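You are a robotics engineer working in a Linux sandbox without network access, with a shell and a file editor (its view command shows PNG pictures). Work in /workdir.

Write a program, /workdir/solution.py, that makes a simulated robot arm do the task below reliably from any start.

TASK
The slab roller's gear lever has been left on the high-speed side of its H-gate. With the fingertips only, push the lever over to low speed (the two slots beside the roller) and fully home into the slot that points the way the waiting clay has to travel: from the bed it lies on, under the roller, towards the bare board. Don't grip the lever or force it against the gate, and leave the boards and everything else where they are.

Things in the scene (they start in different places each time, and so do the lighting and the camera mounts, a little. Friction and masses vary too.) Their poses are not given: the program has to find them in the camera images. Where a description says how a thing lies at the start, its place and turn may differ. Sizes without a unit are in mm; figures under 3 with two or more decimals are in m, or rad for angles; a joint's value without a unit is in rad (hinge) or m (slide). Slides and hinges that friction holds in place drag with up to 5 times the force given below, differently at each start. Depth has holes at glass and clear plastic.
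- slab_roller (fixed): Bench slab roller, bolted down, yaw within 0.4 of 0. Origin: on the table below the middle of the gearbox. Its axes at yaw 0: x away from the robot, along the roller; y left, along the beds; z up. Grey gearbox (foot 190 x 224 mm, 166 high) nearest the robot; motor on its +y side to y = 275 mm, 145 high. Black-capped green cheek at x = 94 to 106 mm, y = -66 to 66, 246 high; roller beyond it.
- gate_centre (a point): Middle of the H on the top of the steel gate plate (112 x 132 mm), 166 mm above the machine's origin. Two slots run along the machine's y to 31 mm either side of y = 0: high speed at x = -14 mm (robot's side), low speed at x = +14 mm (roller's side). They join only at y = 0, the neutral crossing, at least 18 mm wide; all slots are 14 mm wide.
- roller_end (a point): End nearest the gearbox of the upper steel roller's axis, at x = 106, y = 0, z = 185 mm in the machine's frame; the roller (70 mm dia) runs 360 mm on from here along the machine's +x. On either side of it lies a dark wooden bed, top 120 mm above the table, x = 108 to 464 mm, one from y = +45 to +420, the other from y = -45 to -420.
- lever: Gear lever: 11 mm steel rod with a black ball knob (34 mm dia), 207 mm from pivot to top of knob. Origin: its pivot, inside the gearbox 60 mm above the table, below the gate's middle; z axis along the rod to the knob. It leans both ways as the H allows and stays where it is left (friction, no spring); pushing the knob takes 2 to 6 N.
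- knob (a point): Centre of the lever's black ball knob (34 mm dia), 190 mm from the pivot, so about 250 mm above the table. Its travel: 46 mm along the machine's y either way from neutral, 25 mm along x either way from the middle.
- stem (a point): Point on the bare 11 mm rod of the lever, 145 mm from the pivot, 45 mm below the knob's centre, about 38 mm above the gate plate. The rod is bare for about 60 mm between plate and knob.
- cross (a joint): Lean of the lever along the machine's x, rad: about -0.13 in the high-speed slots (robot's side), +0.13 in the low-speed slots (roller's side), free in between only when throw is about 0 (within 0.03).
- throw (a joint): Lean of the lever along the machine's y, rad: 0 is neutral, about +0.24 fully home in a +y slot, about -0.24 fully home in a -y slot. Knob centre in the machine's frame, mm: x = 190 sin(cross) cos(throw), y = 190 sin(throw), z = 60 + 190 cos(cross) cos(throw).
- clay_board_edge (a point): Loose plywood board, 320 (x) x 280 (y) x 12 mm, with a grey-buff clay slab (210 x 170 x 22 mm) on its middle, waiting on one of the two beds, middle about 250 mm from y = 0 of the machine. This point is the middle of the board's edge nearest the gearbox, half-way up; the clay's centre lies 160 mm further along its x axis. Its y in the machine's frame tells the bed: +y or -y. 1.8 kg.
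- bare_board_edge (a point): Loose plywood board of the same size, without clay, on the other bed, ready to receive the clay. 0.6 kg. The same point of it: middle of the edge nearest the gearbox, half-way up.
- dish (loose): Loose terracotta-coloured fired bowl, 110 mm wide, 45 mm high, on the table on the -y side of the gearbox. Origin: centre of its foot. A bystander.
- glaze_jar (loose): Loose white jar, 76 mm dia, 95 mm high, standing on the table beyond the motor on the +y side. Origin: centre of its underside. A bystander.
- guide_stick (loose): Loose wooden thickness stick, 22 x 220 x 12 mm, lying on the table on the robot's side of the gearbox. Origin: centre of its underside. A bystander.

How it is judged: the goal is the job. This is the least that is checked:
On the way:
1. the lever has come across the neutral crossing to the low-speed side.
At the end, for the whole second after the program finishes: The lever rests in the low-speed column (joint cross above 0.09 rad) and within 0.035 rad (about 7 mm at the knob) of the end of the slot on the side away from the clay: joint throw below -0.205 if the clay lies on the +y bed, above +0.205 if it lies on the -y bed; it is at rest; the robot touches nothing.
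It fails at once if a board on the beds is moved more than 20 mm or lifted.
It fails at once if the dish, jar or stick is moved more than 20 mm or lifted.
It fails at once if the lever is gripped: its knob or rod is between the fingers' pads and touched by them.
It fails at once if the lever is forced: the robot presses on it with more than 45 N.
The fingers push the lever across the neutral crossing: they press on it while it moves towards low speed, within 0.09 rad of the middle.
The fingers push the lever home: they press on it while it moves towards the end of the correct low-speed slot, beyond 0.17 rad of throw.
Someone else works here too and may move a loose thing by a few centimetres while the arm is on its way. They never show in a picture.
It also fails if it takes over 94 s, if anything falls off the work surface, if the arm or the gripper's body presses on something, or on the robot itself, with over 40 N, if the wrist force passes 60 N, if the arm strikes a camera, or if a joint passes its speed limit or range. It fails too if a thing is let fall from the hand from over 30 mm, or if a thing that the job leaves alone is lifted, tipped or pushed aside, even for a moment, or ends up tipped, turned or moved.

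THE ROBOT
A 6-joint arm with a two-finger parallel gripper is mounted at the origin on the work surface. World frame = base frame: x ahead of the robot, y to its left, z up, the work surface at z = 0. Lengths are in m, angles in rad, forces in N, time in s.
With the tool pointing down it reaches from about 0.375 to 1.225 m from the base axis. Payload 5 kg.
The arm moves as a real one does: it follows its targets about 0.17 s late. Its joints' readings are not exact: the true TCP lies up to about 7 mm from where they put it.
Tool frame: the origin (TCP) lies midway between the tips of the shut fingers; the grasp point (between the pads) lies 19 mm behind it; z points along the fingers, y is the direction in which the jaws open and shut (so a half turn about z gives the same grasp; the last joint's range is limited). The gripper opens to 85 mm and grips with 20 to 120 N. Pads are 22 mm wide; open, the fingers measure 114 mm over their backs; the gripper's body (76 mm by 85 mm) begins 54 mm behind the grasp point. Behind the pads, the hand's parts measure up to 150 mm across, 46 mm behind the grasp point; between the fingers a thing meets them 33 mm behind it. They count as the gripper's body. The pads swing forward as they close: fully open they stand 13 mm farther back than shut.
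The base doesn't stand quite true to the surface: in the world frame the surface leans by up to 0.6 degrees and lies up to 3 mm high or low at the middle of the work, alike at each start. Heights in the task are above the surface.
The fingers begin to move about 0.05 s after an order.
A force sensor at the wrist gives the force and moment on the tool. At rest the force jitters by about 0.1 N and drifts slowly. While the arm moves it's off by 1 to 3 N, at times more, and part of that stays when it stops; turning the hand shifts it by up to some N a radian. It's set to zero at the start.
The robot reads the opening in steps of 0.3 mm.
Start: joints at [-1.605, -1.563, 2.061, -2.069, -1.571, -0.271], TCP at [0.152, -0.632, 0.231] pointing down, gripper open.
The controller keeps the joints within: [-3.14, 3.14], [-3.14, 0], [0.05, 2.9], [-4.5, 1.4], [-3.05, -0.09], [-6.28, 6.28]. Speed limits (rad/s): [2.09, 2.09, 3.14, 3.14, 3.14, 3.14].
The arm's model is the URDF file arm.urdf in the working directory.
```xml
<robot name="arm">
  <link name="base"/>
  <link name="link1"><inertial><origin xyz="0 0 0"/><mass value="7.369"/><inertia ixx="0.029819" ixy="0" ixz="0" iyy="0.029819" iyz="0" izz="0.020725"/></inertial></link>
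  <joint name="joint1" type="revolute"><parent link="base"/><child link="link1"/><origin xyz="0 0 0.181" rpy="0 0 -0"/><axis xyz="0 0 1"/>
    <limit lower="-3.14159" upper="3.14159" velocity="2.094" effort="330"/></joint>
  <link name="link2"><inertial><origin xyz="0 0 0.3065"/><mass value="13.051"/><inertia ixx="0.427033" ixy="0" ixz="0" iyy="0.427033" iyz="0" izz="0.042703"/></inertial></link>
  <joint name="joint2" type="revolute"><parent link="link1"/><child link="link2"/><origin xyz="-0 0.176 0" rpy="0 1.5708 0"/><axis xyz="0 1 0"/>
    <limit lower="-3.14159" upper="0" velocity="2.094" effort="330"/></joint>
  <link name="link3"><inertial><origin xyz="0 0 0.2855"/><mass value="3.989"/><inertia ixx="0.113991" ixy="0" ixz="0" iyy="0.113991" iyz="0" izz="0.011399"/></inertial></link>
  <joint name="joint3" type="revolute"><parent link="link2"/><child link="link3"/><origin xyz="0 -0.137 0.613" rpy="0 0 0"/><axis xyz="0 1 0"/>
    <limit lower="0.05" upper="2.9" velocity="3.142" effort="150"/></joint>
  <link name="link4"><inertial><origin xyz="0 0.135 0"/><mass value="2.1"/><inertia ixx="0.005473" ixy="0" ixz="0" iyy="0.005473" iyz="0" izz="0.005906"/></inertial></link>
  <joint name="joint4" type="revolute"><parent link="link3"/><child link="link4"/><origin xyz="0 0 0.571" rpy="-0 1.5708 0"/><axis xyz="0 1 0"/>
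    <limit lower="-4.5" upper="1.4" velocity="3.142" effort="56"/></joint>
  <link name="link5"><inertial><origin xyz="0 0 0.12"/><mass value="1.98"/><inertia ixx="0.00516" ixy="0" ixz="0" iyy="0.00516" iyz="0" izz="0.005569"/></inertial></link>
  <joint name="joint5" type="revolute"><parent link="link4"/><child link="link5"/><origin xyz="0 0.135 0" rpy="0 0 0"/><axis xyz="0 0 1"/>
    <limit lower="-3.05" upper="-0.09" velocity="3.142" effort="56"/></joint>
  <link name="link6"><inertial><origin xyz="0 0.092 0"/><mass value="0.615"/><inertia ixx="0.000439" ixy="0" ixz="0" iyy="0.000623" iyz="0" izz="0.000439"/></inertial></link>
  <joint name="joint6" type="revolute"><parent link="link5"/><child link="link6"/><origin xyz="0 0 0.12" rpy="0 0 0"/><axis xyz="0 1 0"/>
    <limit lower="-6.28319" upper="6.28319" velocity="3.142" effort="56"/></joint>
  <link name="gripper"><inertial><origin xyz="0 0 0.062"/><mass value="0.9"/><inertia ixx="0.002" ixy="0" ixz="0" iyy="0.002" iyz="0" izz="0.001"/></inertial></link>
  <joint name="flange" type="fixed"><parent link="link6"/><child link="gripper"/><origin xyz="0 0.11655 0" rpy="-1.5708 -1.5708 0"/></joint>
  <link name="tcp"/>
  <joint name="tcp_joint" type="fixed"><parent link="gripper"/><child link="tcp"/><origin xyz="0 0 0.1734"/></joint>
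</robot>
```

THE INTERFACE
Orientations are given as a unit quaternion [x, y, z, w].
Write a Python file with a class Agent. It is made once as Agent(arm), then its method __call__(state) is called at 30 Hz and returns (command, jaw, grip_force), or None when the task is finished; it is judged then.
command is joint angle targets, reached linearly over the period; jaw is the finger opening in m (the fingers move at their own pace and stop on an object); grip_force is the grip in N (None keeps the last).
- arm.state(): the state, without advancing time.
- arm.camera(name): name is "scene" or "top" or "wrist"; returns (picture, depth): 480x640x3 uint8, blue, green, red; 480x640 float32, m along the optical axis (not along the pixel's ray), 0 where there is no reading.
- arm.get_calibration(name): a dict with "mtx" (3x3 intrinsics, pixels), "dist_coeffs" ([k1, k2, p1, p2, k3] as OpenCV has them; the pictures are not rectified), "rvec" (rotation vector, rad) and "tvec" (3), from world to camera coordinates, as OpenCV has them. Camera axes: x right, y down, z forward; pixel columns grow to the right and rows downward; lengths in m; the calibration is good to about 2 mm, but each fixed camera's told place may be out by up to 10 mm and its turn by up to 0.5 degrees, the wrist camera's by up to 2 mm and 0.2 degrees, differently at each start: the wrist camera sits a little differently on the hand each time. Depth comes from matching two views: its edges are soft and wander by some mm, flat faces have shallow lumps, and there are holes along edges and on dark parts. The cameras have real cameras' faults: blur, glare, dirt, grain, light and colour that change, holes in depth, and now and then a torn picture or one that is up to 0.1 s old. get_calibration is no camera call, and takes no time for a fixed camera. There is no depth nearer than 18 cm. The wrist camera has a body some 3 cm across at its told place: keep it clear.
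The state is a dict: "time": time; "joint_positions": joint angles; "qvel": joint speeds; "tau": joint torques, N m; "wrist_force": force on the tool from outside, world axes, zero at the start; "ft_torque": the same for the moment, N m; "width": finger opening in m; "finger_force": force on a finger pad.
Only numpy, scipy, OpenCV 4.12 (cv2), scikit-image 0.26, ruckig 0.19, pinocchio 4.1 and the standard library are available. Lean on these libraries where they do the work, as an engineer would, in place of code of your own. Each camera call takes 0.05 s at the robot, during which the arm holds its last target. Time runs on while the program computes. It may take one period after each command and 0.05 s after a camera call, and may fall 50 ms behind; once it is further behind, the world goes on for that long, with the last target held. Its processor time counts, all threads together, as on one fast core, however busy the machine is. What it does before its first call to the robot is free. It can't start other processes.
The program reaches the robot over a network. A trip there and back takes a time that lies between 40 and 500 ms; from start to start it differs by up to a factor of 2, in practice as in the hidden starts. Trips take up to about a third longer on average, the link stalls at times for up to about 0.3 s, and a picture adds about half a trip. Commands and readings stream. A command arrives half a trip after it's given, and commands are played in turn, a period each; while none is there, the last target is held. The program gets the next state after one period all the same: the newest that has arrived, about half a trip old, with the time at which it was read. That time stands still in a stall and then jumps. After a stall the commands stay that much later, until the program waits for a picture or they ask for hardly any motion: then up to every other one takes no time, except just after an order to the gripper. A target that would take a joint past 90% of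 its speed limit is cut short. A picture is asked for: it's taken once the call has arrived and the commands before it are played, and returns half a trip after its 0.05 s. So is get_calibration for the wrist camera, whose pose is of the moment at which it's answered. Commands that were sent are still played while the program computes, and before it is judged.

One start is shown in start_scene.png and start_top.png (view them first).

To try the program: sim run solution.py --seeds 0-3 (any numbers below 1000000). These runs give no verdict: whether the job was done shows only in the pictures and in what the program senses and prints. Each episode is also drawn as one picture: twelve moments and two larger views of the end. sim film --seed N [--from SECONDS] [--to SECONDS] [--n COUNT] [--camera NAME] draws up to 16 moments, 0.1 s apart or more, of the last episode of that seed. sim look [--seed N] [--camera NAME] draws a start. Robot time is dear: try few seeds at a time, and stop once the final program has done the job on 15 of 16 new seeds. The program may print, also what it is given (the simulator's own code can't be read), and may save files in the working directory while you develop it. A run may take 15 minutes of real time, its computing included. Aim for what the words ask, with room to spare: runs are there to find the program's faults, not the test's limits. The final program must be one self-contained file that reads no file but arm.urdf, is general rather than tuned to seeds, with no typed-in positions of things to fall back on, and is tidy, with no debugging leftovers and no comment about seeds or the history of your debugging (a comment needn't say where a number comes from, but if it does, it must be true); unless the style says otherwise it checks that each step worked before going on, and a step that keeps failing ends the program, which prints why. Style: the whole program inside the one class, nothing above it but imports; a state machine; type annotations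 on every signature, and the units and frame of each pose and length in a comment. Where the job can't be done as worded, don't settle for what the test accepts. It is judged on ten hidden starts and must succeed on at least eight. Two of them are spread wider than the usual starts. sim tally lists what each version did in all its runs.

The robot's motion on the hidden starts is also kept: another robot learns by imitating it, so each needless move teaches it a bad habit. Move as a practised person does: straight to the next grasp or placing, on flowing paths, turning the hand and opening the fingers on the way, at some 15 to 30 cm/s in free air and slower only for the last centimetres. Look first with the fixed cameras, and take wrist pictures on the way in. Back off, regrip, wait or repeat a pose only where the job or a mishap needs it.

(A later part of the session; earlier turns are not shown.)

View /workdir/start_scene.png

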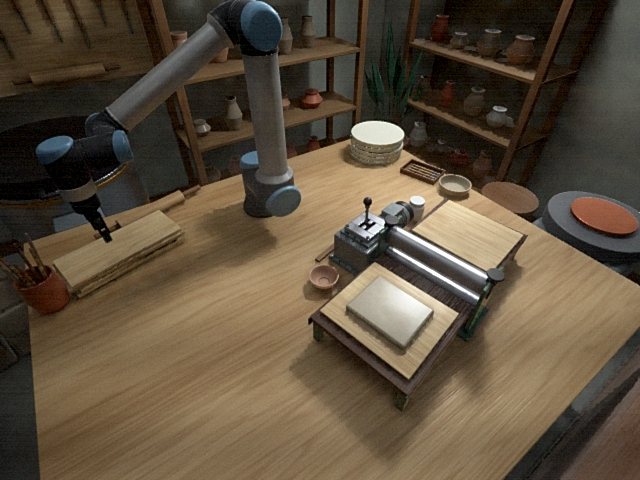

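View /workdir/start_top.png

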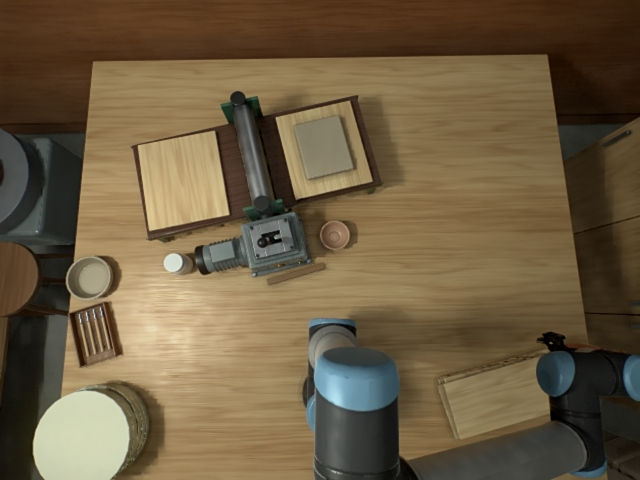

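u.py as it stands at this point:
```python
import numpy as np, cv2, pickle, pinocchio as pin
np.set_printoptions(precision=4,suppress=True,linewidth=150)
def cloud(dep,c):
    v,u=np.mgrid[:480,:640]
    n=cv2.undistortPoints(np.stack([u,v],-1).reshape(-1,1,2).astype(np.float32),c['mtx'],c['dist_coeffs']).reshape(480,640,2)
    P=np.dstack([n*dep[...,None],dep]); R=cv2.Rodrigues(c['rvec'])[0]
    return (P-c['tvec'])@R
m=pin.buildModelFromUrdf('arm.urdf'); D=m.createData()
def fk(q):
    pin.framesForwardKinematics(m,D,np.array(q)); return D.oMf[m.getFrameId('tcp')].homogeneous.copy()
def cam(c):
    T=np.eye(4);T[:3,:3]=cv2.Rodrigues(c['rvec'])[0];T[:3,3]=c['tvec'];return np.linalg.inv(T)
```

```bash
cd /workdir; cat > solution.py <<'E'
from collections import deque
from typing import Any, Callable, Optional

import cv2
import numpy as np
import pinocchio as pin
from scipy import ndimage, optimize


class Agent:
    """Pushes the slab roller's gear lever to neutral, across, and home into low speed.

    Every push is made with the tips of the shut pads, on their camera side, so the hand circles
    the knob between pushes and the wrist camera can check each result.

    States: SURVEY -> INSPECT -> (NEUTRAL | CROSS | HOME) -> INSPECT -> ... -> FINISH -> END.

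    Units are m, rad, N and s. Frames: "world" is the robot's base; "machine" lies on the table
    below the gate, x along the roller, y along the beds; "tool" is the TCP's.
    A lean is the lever's (cross, throw), rad. A hand pose is the TCP's (x, y, z, heading), m and
    rad in the machine frame, with the fingers pointing down and the tool's x along the heading.
    """

    PERIOD = 1 / 30  # s

    # The machine from above, as boxes (x from, x to, y from, y to, top); m, machine frame.
    OUTLINE = (
        (0.108, 0.464, -0.420, 0.420, 0.128),  # beds and boards
        (-0.080, 0.080, -0.095, 0.095, 0.140),  # gearbox
        (-0.056, 0.056, -0.066, 0.066, 0.166),  # gate plate
        (-0.045, 0.045, 0.095, 0.275, 0.130),  # motor
        (0.106, 0.466, -0.032, 0.032, 0.212),  # roller
        (0.094, 0.106, -0.066, 0.066, 0.246),  # cheek
    )
    BOARD_MIDDLE = (0.286, 0.250)  # x and |y|; m, machine frame
    CLAY_THICKNESS = 0.022  # m
    GATE_HEIGHT = 0.166  # m, machine frame
    PIVOT_HEIGHT = 0.060  # m, machine frame
    LEVER_LENGTH = 0.190  # m, pivot to the knob's centre
    KNOB_RADIUS = 0.017  # m

    COLUMN_CROSS = 0.132  # rad, middle of the low-speed column; high speed is its mirror image
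    HOME_THROW = 0.24  # rad, end of a slot
    COLUMN_SLACK = 0.027  # rad, accepted shortfall of cross
    NEUTRAL_SLACK = 0.024  # rad, accepted throw for crossing
    HOME_SLACK = 0.016  # rad, accepted shortfall of throw

    REACH = KNOB_RADIUS + 0.011  # m along the tool's x, TCP to the centre of a touched knob
    TIP_DROP = 0.010  # m, TCP below the knob's centre while pushing
    STANDOFF = 0.011  # m, gap between pads and knob while moving round it
    HOVER = 0.070  # m, TCP above its pushing height for the first and last wrist pictures

    TRAVEL_SPEED = 0.29  # m/s
    NEAR_SPEED = 0.15  # m/s
    PUSH_SPEED = 0.05  # m/s
    SEAT_SPEED = 0.015  # m/s
    SEAT_LENGTH = 0.004  # m, slow last part of the push home
    TURN_SPEED = 1.8  # rad/s
    FORCE_LIMIT = 34.0  # N, a push is broken off above this
    MAX_TRIES = 4

    def __init__(self, arm: Any) -> None:
        self.arm = arm
        self.model = pin.buildModelFromUrdf("arm.urdf")
        self.data = self.model.createData()
        self.tcp = self.model.getFrameId("tcp")
        self.handlers: dict[str, Callable[[], str]] = {
            "SURVEY": self.survey,
            "INSPECT": self.inspect,
            "NEUTRAL": self.push_to_neutral,
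            "CROSS": self.push_across,
            "HOME": self.push_home,
            "FINISH": self.finish,
        }
        self.phase = "SURVEY"
        self.tries = dict.fromkeys(self.handlers, 0)
        self.trouble = ""  # why the present state has to be tried again
        self.plan: deque[np.ndarray] = deque()  # joint targets still to be sent, rad
        self.target = np.array(arm.state()["joint_positions"])  # last joint target, rad
        self.free_force: Optional[np.ndarray] = None  # N, world axes, untouched above the lever
        self.guarded = False  # whether the wrist force may break off the present motion
        self.machine = pin.SE3.Identity()  # machine frame in the world, m
        self.lean = np.zeros(2)  # rad, as last seen
        self.way = 0.0  # sign of the machine's y along which the clay has to travel
        self.lens = arm.get_calibration("wrist")
        # Wrist camera in the tool frame, m.
        self.mount = self.tool_pose(self.target).inverse() * self.camera_pose(self.lens)
        self.wrist_rays = self.pixel_rays(self.lens)

    def __call__(self, state: dict[str, Any]) -> Optional[tuple[np.ndarray, float, float]]:
        if self.guarded and self.contact_force(state) > self.FORCE_LIMIT:
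            self.relieve(state)
        while not self.plan:
            self.guarded = False
            if self.phase == "END":
                return None
            self.tries[self.phase] += 1
            if self.tries[self.phase] > self.MAX_TRIES:
                print(f"Giving up after {self.MAX_TRIES} tries at {self.phase}: {self.trouble}.")
                self.phase = "FINISH"
            self.phase = self.handlers[self.phase]()
        self.target = self.plan.popleft()
        return self.target, 0.0, 40.0  # fingers shut throughout; opening in m, grip in N

    # States: each may plan a motion, and returns the state that follows it.

    def survey(self) -> str:
        """Find machine, clay and knob with the top camera, and travel to above the first push."""
        calibration = self.arm.get_calibration("top")
        depth = self.arm.camera("top")[1]
        points = self.cloud(depth, self.pixel_rays(calibration), self.camera_pose(calibration))
        points = self.level_with_table(points)
        machine = None if points is None else self.find_machine(points)
        if machine is None:
            self.trouble = "the top camera doesn't show the slab roller"
            return "SURVEY"
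        points = self.transform(machine.inverse(), points)  # m, machine frame
        self.machine, self.way = machine, self.find_way(points)
        if not self.way:
            self.trouble = "it isn't clear which bed holds the clay"
            return "SURVEY"
        self.lean = self.rough_lean(points)
        self.plan_travel(self.beside(self.lean, self.first_heading(), self.STANDOFF, self.HOVER))
        return "INSPECT"

    def inspect(self) -> str:
        """Measure gate and lever with the wrist camera, and choose the next push from that."""
        picture, depth = self.arm.camera("wrist")
        state = self.arm.state()
        if self.free_force is None:
            self.free_force = np.array(state["wrist_force"])
        grey = cv2.cvtColor(picture, cv2.COLOR_BGR2GRAY).astype(np.float32)
        camera = self.tool_pose(state["joint_positions"]) * self.centred_mount(grey)  # m, world
        machine = self.find_gate(depth, camera)
        lean = None if machine is None else self.find_lean(grey, depth, machine.inverse() * camera)
        if lean is None:
            self.trouble = "the wrist camera doesn't show the gate and the knob"
            return "INSPECT"
        self.machine, self.lean = machine, lean
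        self.tries["INSPECT"] = 0
        cross, throw = lean
        self.trouble = f"the lever stays at cross {cross:.3f}, throw {throw:.3f} rad"
        in_slot = abs(throw) > 3 * self.NEUTRAL_SLACK
        if cross > self.COLUMN_CROSS - self.COLUMN_SLACK or (cross > 0 and in_slot):
            if throw * self.way < self.HOME_THROW - self.HOME_SLACK:
                return "HOME"
            print(f"The lever is home in low speed: cross {cross:.3f}, throw {throw:.3f} rad.")
            return "FINISH"
        in_crossing = abs(cross) < self.COLUMN_CROSS / 2
        return "CROSS" if in_crossing or cross > 0 or self.is_neutral() else "NEUTRAL"

    def push_to_neutral(self) -> str:
        """Push the lever along the high-speed slot to the crossing."""
        goal = np.array([self.lean[0], 0.0])
        self.plan_path(self.push_legs(goal, self.first_heading()), guarded=True)
        return "INSPECT"

    def push_across(self) -> str:
        """Push the lever through the crossing to the middle of the low-speed column."""
        goal = np.array([self.COLUMN_CROSS, self.lean[1]])
        self.plan_path(self.push_legs(goal, 0.0), guarded=True)
        return "INSPECT"

    def push_home(self) -> str:
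        """Push the lever to the end of the low-speed slot, gently at the last, and lift away."""
        goal = np.array([self.COLUMN_CROSS, self.way * self.HOME_THROW])
        heading = self.way * np.pi / 2
        legs = self.push_legs(goal, heading, self.SEAT_LENGTH)
        seated = self.beside(goal, heading)
        self.plan_path(legs + [(seated, self.SEAT_SPEED)] + self.leave_legs(seated), guarded=True)
        return "INSPECT"

    def finish(self) -> str:
        """Lift the fingers away if they are still beside the knob."""
        hand = self.hand_pose(self.target)
        if self.free_force is not None and hand[2] < self.knob(self.lean)[2] + self.KNOB_RADIUS:
            self.plan_path(self.leave_legs(hand))
        return "END"

    def relieve(self, state: dict[str, Any]) -> None:
        """Break off a push that meets too much resistance, and take the pressure off."""
        print(f"Push broken off at {self.contact_force(state):.0f} N.")
        self.plan.clear()
        clear = self.backed_off(self.hand_pose(state["joint_positions"]), self.STANDOFF / 2)
        self.plan_path([(clear, self.NEAR_SPEED)], blend=0.1)

    def contact_force(self, state: dict[str, Any]) -> float:
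        """Size of the force on the fingers, N."""
        return float(np.linalg.norm(state["wrist_force"] - self.free_force))

    # The lever, and paths round it. A leg is (hand pose to reach, speed in m/s).

    def knob(self, lean: np.ndarray) -> np.ndarray:
        """Centre of the knob (..., 3; m, machine frame) for leans (..., 2)."""
        cross, throw = lean[..., 0], lean[..., 1]
        rod = [np.sin(cross) * np.cos(throw), np.sin(throw), np.cos(cross) * np.cos(throw)]
        return self.LEVER_LENGTH * np.stack(rod, -1) + [0, 0, self.PIVOT_HEIGHT]

    def is_neutral(self) -> bool:
        """Whether the lever is lined up with the crossing."""
        return bool(abs(self.lean[1]) < self.NEUTRAL_SLACK)

    def first_heading(self) -> float:
        """Direction (rad, machine frame) in which to push a lever on the high-speed side."""
        return 0.0 if self.is_neutral() else -np.sign(self.lean[1]) * np.pi / 2

    @staticmethod
    def backed_off(hand: np.ndarray, back: float, up: float = 0.0) -> np.ndarray:
        """A hand pose moved back against its heading, and up; both in m."""
        return hand + [-back * np.cos(hand[3]), -back * np.sin(hand[3]), up, 0]

    def beside(
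        self, lean: np.ndarray, heading: float, gap: float = 0.0, up: float = 0.0
    ) -> np.ndarray:
        """Hand pose facing the knob across a gap, and up from pushing height; both in m."""
        return self.backed_off(np.r_[self.knob(lean), heading], self.REACH + gap, up - self.TIP_DROP)

    def push_legs(
        self, goal: np.ndarray, heading: float, short: float = 0.0
    ) -> list[tuple[np.ndarray, float]]:
        """Legs that get behind the knob and push it to `short` m before the goal lean."""
        hand = self.hand_pose(self.target)
        ready = self.beside(self.lean, heading, self.STANDOFF)
        clearance = self.TIP_DROP + self.KNOB_RADIUS + self.STANDOFF  # m above pushing height
        if hand[2] > ready[2] + clearance:
            poses = [self.backed_off(ready, 0.0, clearance), ready]
        elif abs(heading - hand[3]) > np.pi / 4:
            headings = np.linspace(hand[3], heading, 13)[2:]
            poses = [self.backed_off(hand, self.STANDOFF / 2)]
            poses += [self.beside(self.lean, turned, self.STANDOFF) for turned in headings]
        else:
            poses = []
        stroke = [
            self.beside((self.lean + goal) / 2, heading, short / 2),
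            self.beside(goal, heading, short),
        ]
        return [(p, self.NEAR_SPEED) for p in poses] + [(p, self.PUSH_SPEED) for p in stroke]

    def leave_legs(self, hand: np.ndarray) -> list[tuple[np.ndarray, float]]:
        """Legs that lead from a hand pose at the knob, back and up."""
        return [
            (self.backed_off(hand, self.STANDOFF / 2), self.PUSH_SPEED),
            (self.backed_off(hand, 2 * self.STANDOFF, self.HOVER), self.NEAR_SPEED),
        ]

    # Motion.

    def tool_pose(self, joints: np.ndarray) -> pin.SE3:
        """Tool frame in the world (m) at the given joint angles (rad)."""
        pin.framesForwardKinematics(self.model, self.data, np.asarray(joints))
        return self.data.oMf[self.tcp].copy()

    def hand_pose(self, joints: np.ndarray) -> np.ndarray:
        """Hand pose at the given joint angles (rad)."""
        tool = self.machine.inverse() * self.tool_pose(joints)
        return np.r_[tool.translation, np.arctan2(tool.rotation[1, 0], tool.rotation[0, 0])]

    def solve_joints(self, hand: np.ndarray, joints: np.ndarray) -> np.ndarray:
        """Joint angles (rad) for a hand pose, by Newton steps from the given ones."""
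        goal = self.machine * pin.SE3(pin.rpy.rpyToMatrix(np.pi, 0, hand[3]), hand[:3].copy())
        for _ in range(60):
            error = pin.log6(self.tool_pose(joints).inverse() * goal).vector
            if np.abs(error).max() < 1e-6:
                break
            jacobian = pin.computeFrameJacobian(self.model, self.data, joints, self.tcp)
            step = np.linalg.solve(jacobian, error)
            joints = joints + step * min(1.0, 0.2 / np.abs(step).max())
        return joints

    def sample(self, knots: np.ndarray, durations: list[float], blend: float) -> np.ndarray:
        """One sample a period along the knots, eased over `blend` s, then held for the arm's lag."""
        times = np.r_[0.0, np.cumsum(durations)]
        ticks = np.arange(-blend / 2, times[-1] + blend / 2 + 0.2, self.PERIOD)
        path = np.column_stack([np.interp(ticks, times, column) for column in knots.T])
        window = np.hanning(2 * round(blend / 2 / self.PERIOD) + 1)
        return ndimage.convolve1d(path, window / window.sum(), axis=0, mode="nearest")

    def plan_travel(self, hand: np.ndarray) -> None:
        """Plan one swing about the base to a hand pose."""
        facing_roller = self.solve_joints(np.r_[hand[:3], 0.0], self.target)
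        knots = np.linspace(self.target, self.solve_joints(hand, facing_roller), 20)
        places = [self.tool_pose(joints).translation.copy() for joints in knots]  # m, world
        lengths = np.linalg.norm(np.diff(places, axis=0), axis=1)  # m
        self.plan.extend(self.sample(knots, list(lengths / self.TRAVEL_SPEED), 0.8))

    def plan_path(
        self, legs: list[tuple[np.ndarray, float]], guarded: bool = False, blend: float = 0.33
    ) -> None:
        """Plan one flowing motion through the legs, with corners rounded over `blend` s."""
        knots = np.array([self.hand_pose(self.target)] + [pose for pose, _ in legs])
        durations = [
            max(np.linalg.norm(step[:3]) / speed, abs(step[3]) / self.TURN_SPEED)
            for step, (_, speed) in zip(np.diff(knots, axis=0), legs)
        ]
        joints = self.target
        for hand in self.sample(knots, durations, blend):
            joints = self.solve_joints(hand, joints)
            self.plan.append(joints)
        self.guarded = guarded

    # Camera geometry.

    @staticmethod
    def camera_pose(calibration: dict[str, np.ndarray]) -> pin.SE3:
        """Camera frame in the world, m."""
        rotation = cv2.Rodrigues(np.asarray(calibration["rvec"], float))[0]
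        return pin.SE3(rotation, np.asarray(calibration["tvec"], float)).inverse()

    @staticmethod
    def upright(x: float, y: float, yaw: float, z: float = 0.0) -> pin.SE3:
        """Frame shifted by x, y, z (m) and turned by yaw (rad) within its parent."""
        return pin.SE3(pin.rpy.rpyToMatrix(0.0, 0.0, yaw), np.array([x, y, z]))

    @staticmethod
    def transform(frame: pin.SE3, points: np.ndarray) -> np.ndarray:
        """Points (..., 3; m) of a frame, given in its parent."""
        return points @ frame.rotation.T + frame.translation

    @staticmethod
    def pixel_rays(calibration: dict[str, np.ndarray]) -> np.ndarray:
        """Ray of every other pixel of every other row, at unit depth in the camera frame."""
        pixels = np.mgrid[:640:2, :480:2].T.reshape(-1, 1, 2).astype(np.float32)
        rays = cv2.undistortPoints(pixels, calibration["mtx"], calibration["dist_coeffs"])
        return np.c_[rays[:, 0], np.ones(len(rays))]

    def cloud(self, depth: np.ndarray, rays: np.ndarray, camera: pin.SE3) -> np.ndarray:
        """Points (m) of a depth picture, in the frame in which the camera's pose is given."""
        ranges = depth[::2, ::2].reshape(-1, 1)
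        return self.transform(camera, (rays * ranges)[ranges[:, 0] > 0])

    def project(self, points: np.ndarray) -> np.ndarray:
        """Wrist pixels (..., 2) of points (..., 3; m, camera frame)."""
        zero, lens = np.zeros(3), self.lens
        pixels = cv2.projectPoints(points.reshape(-1, 3), zero, zero, lens["mtx"], lens["dist_coeffs"])
        return pixels[0].reshape(*points.shape[:-1], 2).astype(np.float32)

    # The top camera.

    @staticmethod
    def level_with_table(points: np.ndarray) -> Optional[np.ndarray]:
        """The points (m, world) in front of the robot, with z measured from the table."""
        points = points[np.all((points > [0.2, -0.9, -0.04]) & (points < [1.4, 0.9, 0.32]), axis=1)]
        terms = np.c_[points[:, :2], np.ones(len(points))]
        heights = points[:, 2]
        for tolerance in (0.04, 0.012, 0.006):  # m
            table = np.abs(heights) < tolerance
            if table.sum() < 1000:
                return None
            heights = heights - terms @ np.linalg.lstsq(terms[table], heights[table], rcond=None)[0]
        return np.c_[points[:, :2], heights]

    def find_machine(self, points: np.ndarray) -> Optional[pin.SE3]:
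        """Machine frame in the world (m), by fitting its outline to levelled points (m, world)."""
        cell, half = 0.002, 300  # outline map: m a cell, and cells each way from the machine's origin
        outline = np.zeros((2 * half + 1, 2 * half + 1), np.float32)
        for *edges, top in self.OUTLINE:
            x0, x1, y0, y1 = np.round(np.array(edges) / cell).astype(int) + half
            outline[x0 : x1 + 1, y0 : y1 + 1] = top
        outline = cv2.GaussianBlur(outline, (0, 0), 3)

        def heights(pose: np.ndarray, places: np.ndarray) -> np.ndarray:
            """Heights (m) at places (m, world) of a machine at x, y, yaw (m and rad, world)."""
            local = self.transform(self.upright(*pose).inverse(), places)[..., :2]
            return ndimage.map_coordinates(outline, np.moveaxis(local, -1, 0) / cell + half, order=1)

        step, corner = 0.016, np.array([-0.2, -1.2])  # search grid; m, world
        seen = np.zeros((120, 150), np.float32)
        seen[tuple(np.round((points[:, :2] - corner) / step).astype(int).T)] = points[:, 2]
        patch = np.moveaxis(np.mgrid[-14:44, -40:41, 0:1][..., 0], 0, -1) * step  # m, world axes
        matches = []
        for yaw in np.arange(-0.7, 0.71, 0.04):
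            template = heights(np.array([0.0, 0.0, yaw]), patch)
            _, score, _, at = cv2.minMaxLoc(cv2.matchTemplate(seen, template, cv2.TM_CCOEFF_NORMED))
            matches.append((score, *(corner + step * np.array(at[::-1]) - patch[0, 0, :2]), yaw))
        score, *pose = max(matches)
        if score < 0.6:
            return None
        near = points[np.linalg.norm(points[:, :2] - pose[:2], axis=1) < 0.7]
        fit = optimize.least_squares(
            lambda p: heights(p, near) - near[:, 2], pose, loss="soft_l1", f_scale=0.02, ftol=1e-4
        )
        return self.upright(*fit.x)

    def find_way(self, points: np.ndarray) -> float:
        """Sign of y from the clay to the bare board, or 0 if unclear; points in m, machine frame."""
        x, y = self.BOARD_MIDDLE
        tops = [
            points[np.abs(points[:, :2] - [x, side * y]).max(axis=1) < 0.055, 2] for side in (-1, 1)
        ]
        if min(map(len, tops)) < 30:
            return 0.0
        rise = np.median(tops[0]) - np.median(tops[1])  # m
        return float(np.sign(rise)) if 0.5 < abs(rise) / self.CLAY_THICKNESS < 1.5 else 0.0

    def rough_lean(self, points: np.ndarray) -> np.ndarray:
        """Lean to aim the approach at, from points (m, machine frame); mid-column if none shows."""
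        over_gate = np.all((points > [-0.06, -0.08, 0.225]) & (points < [0.03, 0.08, 0.29]), axis=1)
        y = np.percentile(points[over_gate, 1], [5, 95]).mean() if over_gate.any() else 0.0
        return np.array([-self.COLUMN_CROSS, np.arcsin(y / self.LEVER_LENGTH)])

    # The wrist camera.

    def centred_mount(self, grey: np.ndarray) -> pin.SE3:
        """Camera in the tool frame (m), shifted so the dark seam of the shut pads lies at y = 0."""
        across = np.arange(-60, 61) * 0.0002  # m, tool y
        along = np.linspace(-0.034, -0.016, 20)  # m, tool z
        face = np.array([[(self.REACH - self.KNOB_RADIUS, y, z) for y in across] for z in along])
        pixels = self.project(self.transform(self.mount.inverse(), face))
        profile = np.median(cv2.remap(grey, pixels, None, cv2.INTER_LINEAR), axis=0)
        profile = ndimage.gaussian_filter1d(profile, 5)
        seams = np.arange(40, 81)
        contrast = (profile[seams - 18] + profile[seams + 18]) / 2 - profile[seams]
        best = int(np.argmax(contrast))
        if contrast[best] < 3 or best in (0, len(seams) - 1):
            return self.mount
        return self.upright(0.0, -across[seams[best]], 0.0) * self.mount

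    @staticmethod
    def outside_plate(points: np.ndarray) -> np.ndarray:
        """Distance (m) in plan from the gate's steel, negative on it; points in m, machine frame."""
        x, y = np.abs(points[:, 0]), np.abs(points[:, 1])
        rim = np.maximum(x - 0.056, y - 0.066)
        opening = np.minimum(0.021 - x, 0.031 - y)
        divider = np.hypot(x, np.maximum(0.016 - y, 0)) - 0.007
        return np.maximum(rim, np.minimum(opening, divider))

    def find_gate(self, depth: np.ndarray, camera: pin.SE3) -> Optional[pin.SE3]:
        """Machine frame in the world (m), refined on the gate plate; camera in the world (m)."""
        eye = self.machine.inverse() * camera
        points = self.cloud(depth, self.wrist_rays, eye)  # m, machine frame as known so far
        points = points[np.all(np.abs(points[:, :2]) < [0.09, 0.10], axis=1)]
        level = (self.outside_plate(points) < 0) & (np.abs(points[:, 2] - self.GATE_HEIGHT) < 0.025)
        if level.sum() < 500:
            return None
        top = np.median(points[level, 2])  # m

        # Points at the plate's height lie on steel; rays that got deeper passed beside it.
        steel = points[np.abs(points[:, 2] - top) < 0.005]
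        rays = points[points[:, 2] < top - 0.013] - eye.translation
        passed = eye.translation + rays * (top - eye.translation[2]) / rays[:, 2:]
        marks = np.vstack([steel, passed])
        signs = np.r_[np.ones(len(steel)), -np.ones(len(passed))]

        def trespass(shift: np.ndarray, chosen: np.ndarray) -> np.ndarray:
            """How far (m) marks lie on the wrong side of a plate shifted by x, y, yaw (m, rad)."""
            local = self.transform(self.upright(*shift).inverse(), marks[chosen])
            return signs[chosen] * self.outside_plate(local)

        shift, every = np.zeros(3), np.arange(len(marks))
        for band, scale in ((0.02, 0.005), (0.003, 0.001)):  # m
            close = every[trespass(shift, every) > -band]
            shift = optimize.least_squares(
                lambda s: np.maximum(trespass(s, close) + 0.001, 0),
                shift, loss="soft_l1", f_scale=scale, x_scale=[0.01, 0.01, 0.1], ftol=1e-4,
            ).x
        wrong = np.count_nonzero(trespass(shift, every) > 0.003)
        if wrong > 0.03 * len(steel) or abs(shift[2]) > 0.08:
            return None
        return self.machine * self.upright(*shift, top - self.GATE_HEIGHT)

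    def find_lean(self, grey: np.ndarray, depth: np.ndarray, eye: pin.SE3) -> Optional[np.ndarray]:
        """The lean whose knob best fits a dark disc in the picture; eye in the machine frame, m."""
        smooth = cv2.GaussianBlur(np.log(grey + 20), (0, 0), 1.2)
        slopes = np.dstack(np.gradient(smooth)[::-1])
        slopes /= np.linalg.norm(slopes, axis=2, keepdims=True) + 0.02
        angles = np.linspace(0, 2 * np.pi, 48, endpoint=False)[:, None]

        def best_of(crosses: np.ndarray, throws: np.ndarray, blur: float) -> tuple[np.ndarray, float]:
            """The best lean of a grid (rad) and its score, with edges spread by `blur` pixels."""
            leans = np.stack(np.meshgrid(crosses, throws), -1).reshape(-1, 2)
            centres = self.transform(eye.inverse(), self.knob(leans))  # m, camera frame
            right = np.cross([0, 1, 0], centres)
            axes = np.stack([right, np.cross(centres, right)], 1)
            axes *= self.KNOB_RADIUS / np.linalg.norm(axes, axis=2, keepdims=True)
            plus, minus = (self.project(centres[:, None] + side * axes) for side in (1, -1))
            middle, radii = (plus + minus).mean(axis=1, keepdims=True) / 2, (plus - minus) / 2
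            spokes = (np.cos(angles) * radii[:, :1] + np.sin(angles) * radii[:, 1:]).astype(np.float32)
            field = cv2.GaussianBlur(slopes, (0, 0), blur)
            rim = cv2.remap(field, middle + spokes, None, cv2.INTER_LINEAR)
            support = (np.sum(rim * spokes, axis=2) / np.linalg.norm(spokes, axis=2)).mean(axis=1)
            within = cv2.remap(depth, middle + 0.75 * spokes, None, cv2.INTER_NEAREST)
            seen_through = (within > centres[:, 2:] + 2 * self.KNOB_RADIUS).mean(axis=1)
            scores = support - seen_through
            return leans[np.argmax(scores)], float(scores.max())

        lean, _ = best_of(np.arange(-0.17, 0.171, 0.008), np.arange(-0.28, 0.281, 0.008), 2.0)
        fine = np.linspace(-0.01, 0.01, 21)  # rad
        lean, score = best_of(lean[0] + fine, lean[1] + fine, 0.7)
        return lean if score > 0.2 else None
E
cat > off.py <<'E'
from u import *
import glob,time,sys
from solution import Agent
class Arm:
    def __init__(s,d): s.d=d
    def state(s): return s.d['w'][0][2]
    def get_calibration(s,n): return s.d['w'][0][1] if n=='wrist' else s.d['top'][1]
    def camera(s,n): return s.d['top'][0]
def draw(a,im,eye,lean):
    im=im.copy()
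    for hx,hy in((.056,.066),(.021,.031)):
        p=a.project(a.transform(eye.inverse(),np.array([[hx,hy,.166],[hx,-hy,.166],[-hx,-hy,.166],[-hx,hy,.166]])))
        cv2.polylines(im,[(p*16).astype(np.int32)],True,(0,0,255),1,cv2.LINE_AA,4)
    if lean is not None:
        k=a.transform(eye.inverse(),a.knob(lean)[None]);p=a.project(k)[0]
        cv2.circle(im,tuple((p*16).astype(int)),int(16*392*.017/k[0,2]),(0,255,0),1,cv2.LINE_AA,4)
    return im
if __name__=='__main__':
  rows=[]
  for f in sorted(glob.glob('data/w_*')):
    d=pickle.load(open(f,'rb'));a=Agent(Arm(d));t=time.process_time();print(a.survey(),a.machine.translation,pin.rpy.matrixToRpy(a.machine.rotation)[2],a.way,a.lean,time.process_time()-t);r=[]
    for (im,dep),c,st in d['w']:
        t=time.process_time();g=cv2.cvtColor(im,cv2.COLOR_BGR2GRAY).astype(np.float32);mt=a.centred_mount(g);C=a.tool_pose(st['joint_positions'])*mt
        M=a.find_gate(dep,C);l=a.find_lean(g,dep,M.inverse()*C)
        print('   ',mt.translation[1].round(4),M.translation,pin.rpy.matrixToRpy(M.rotation)[2].round(4),l,time.process_time()-t);r.append(draw(a,im,M.inverse()*C,l))
    rows.append(np.hstack(r))
  cv2.imwrite('o.png',np.vstack(rows))
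E
OMP_NUM_THREADS=1 OPENBLAS_NUM_THREADS=1 python off.py
```

View /workdir/o.png

```text
INSPECT [ 0.4342 -0.1401  0.    ] -0.3265464778878924 1.0 [-0.132  -0.0147] 0.16729579400000005
    0.0031 [ 0.4248 -0.1366  0.0054] -0.3036 [-0.129 -0.017] 0.07011317800000016
    0.0031 [ 0.4248 -0.137   0.0052] -0.3013 [-0.127 -0.015] 0.054453808999999964
    0.0031 [ 0.4247 -0.1371  0.0049] -0.3 [-0.131 -0.013] 0.06577395400000019
INSPECT [ 0.4946 -0.0345  0.    ] 0.06965775367286368 1.0 [-0.132 -0.005] 0.13931812600000004
    0.0033 [ 0.4901 -0.023   0.0063] 0.0874 [-0.132 -0.02 ] 0.05370569299999994
    0.0033 [ 0.49   -0.0235  0.0062] 0.0891 [-0.135 -0.018] 0.05803708800000007
    0.0033 [ 0.4901 -0.0241  0.006 ] 0.0915 [-0.138 -0.014] 0.06386886499999989
INSPECT [0.5271 0.1135 0.    ] 0.3622696378972132 1.0 [-0.132  0.036] 0.15828210799999987
    0.0047 [0.5297 0.1044 0.0044] 0.3801 [-0.135  0.011] 0.046168412999999964
    0.0047 [0.5296 0.104  0.0045] 0.3817 [-0.136  0.012] 0.048298960999999974
    0.0045 [0.5299 0.1042 0.0045] 0.3829 [-0.138  0.008] 0.053534067999999824
INSPECT [ 0.542  -0.0784  0.    ] 0.1409610892581881 -1.0 [-0.132   0.1316] 0.15777384800000016
    0.0027 [ 0.5362 -0.0718  0.0038] 0.1641 [-0.131  0.092] 0.04879486899999996
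    0.0027 [ 0.5363 -0.0721  0.0037] 0.1631 [-0.132  0.091] 0.05277977900000019
    0.0027 [ 0.5365 -0.0723  0.0037] 0.1655 [-0.132  0.089] 0.060265073999999696
```

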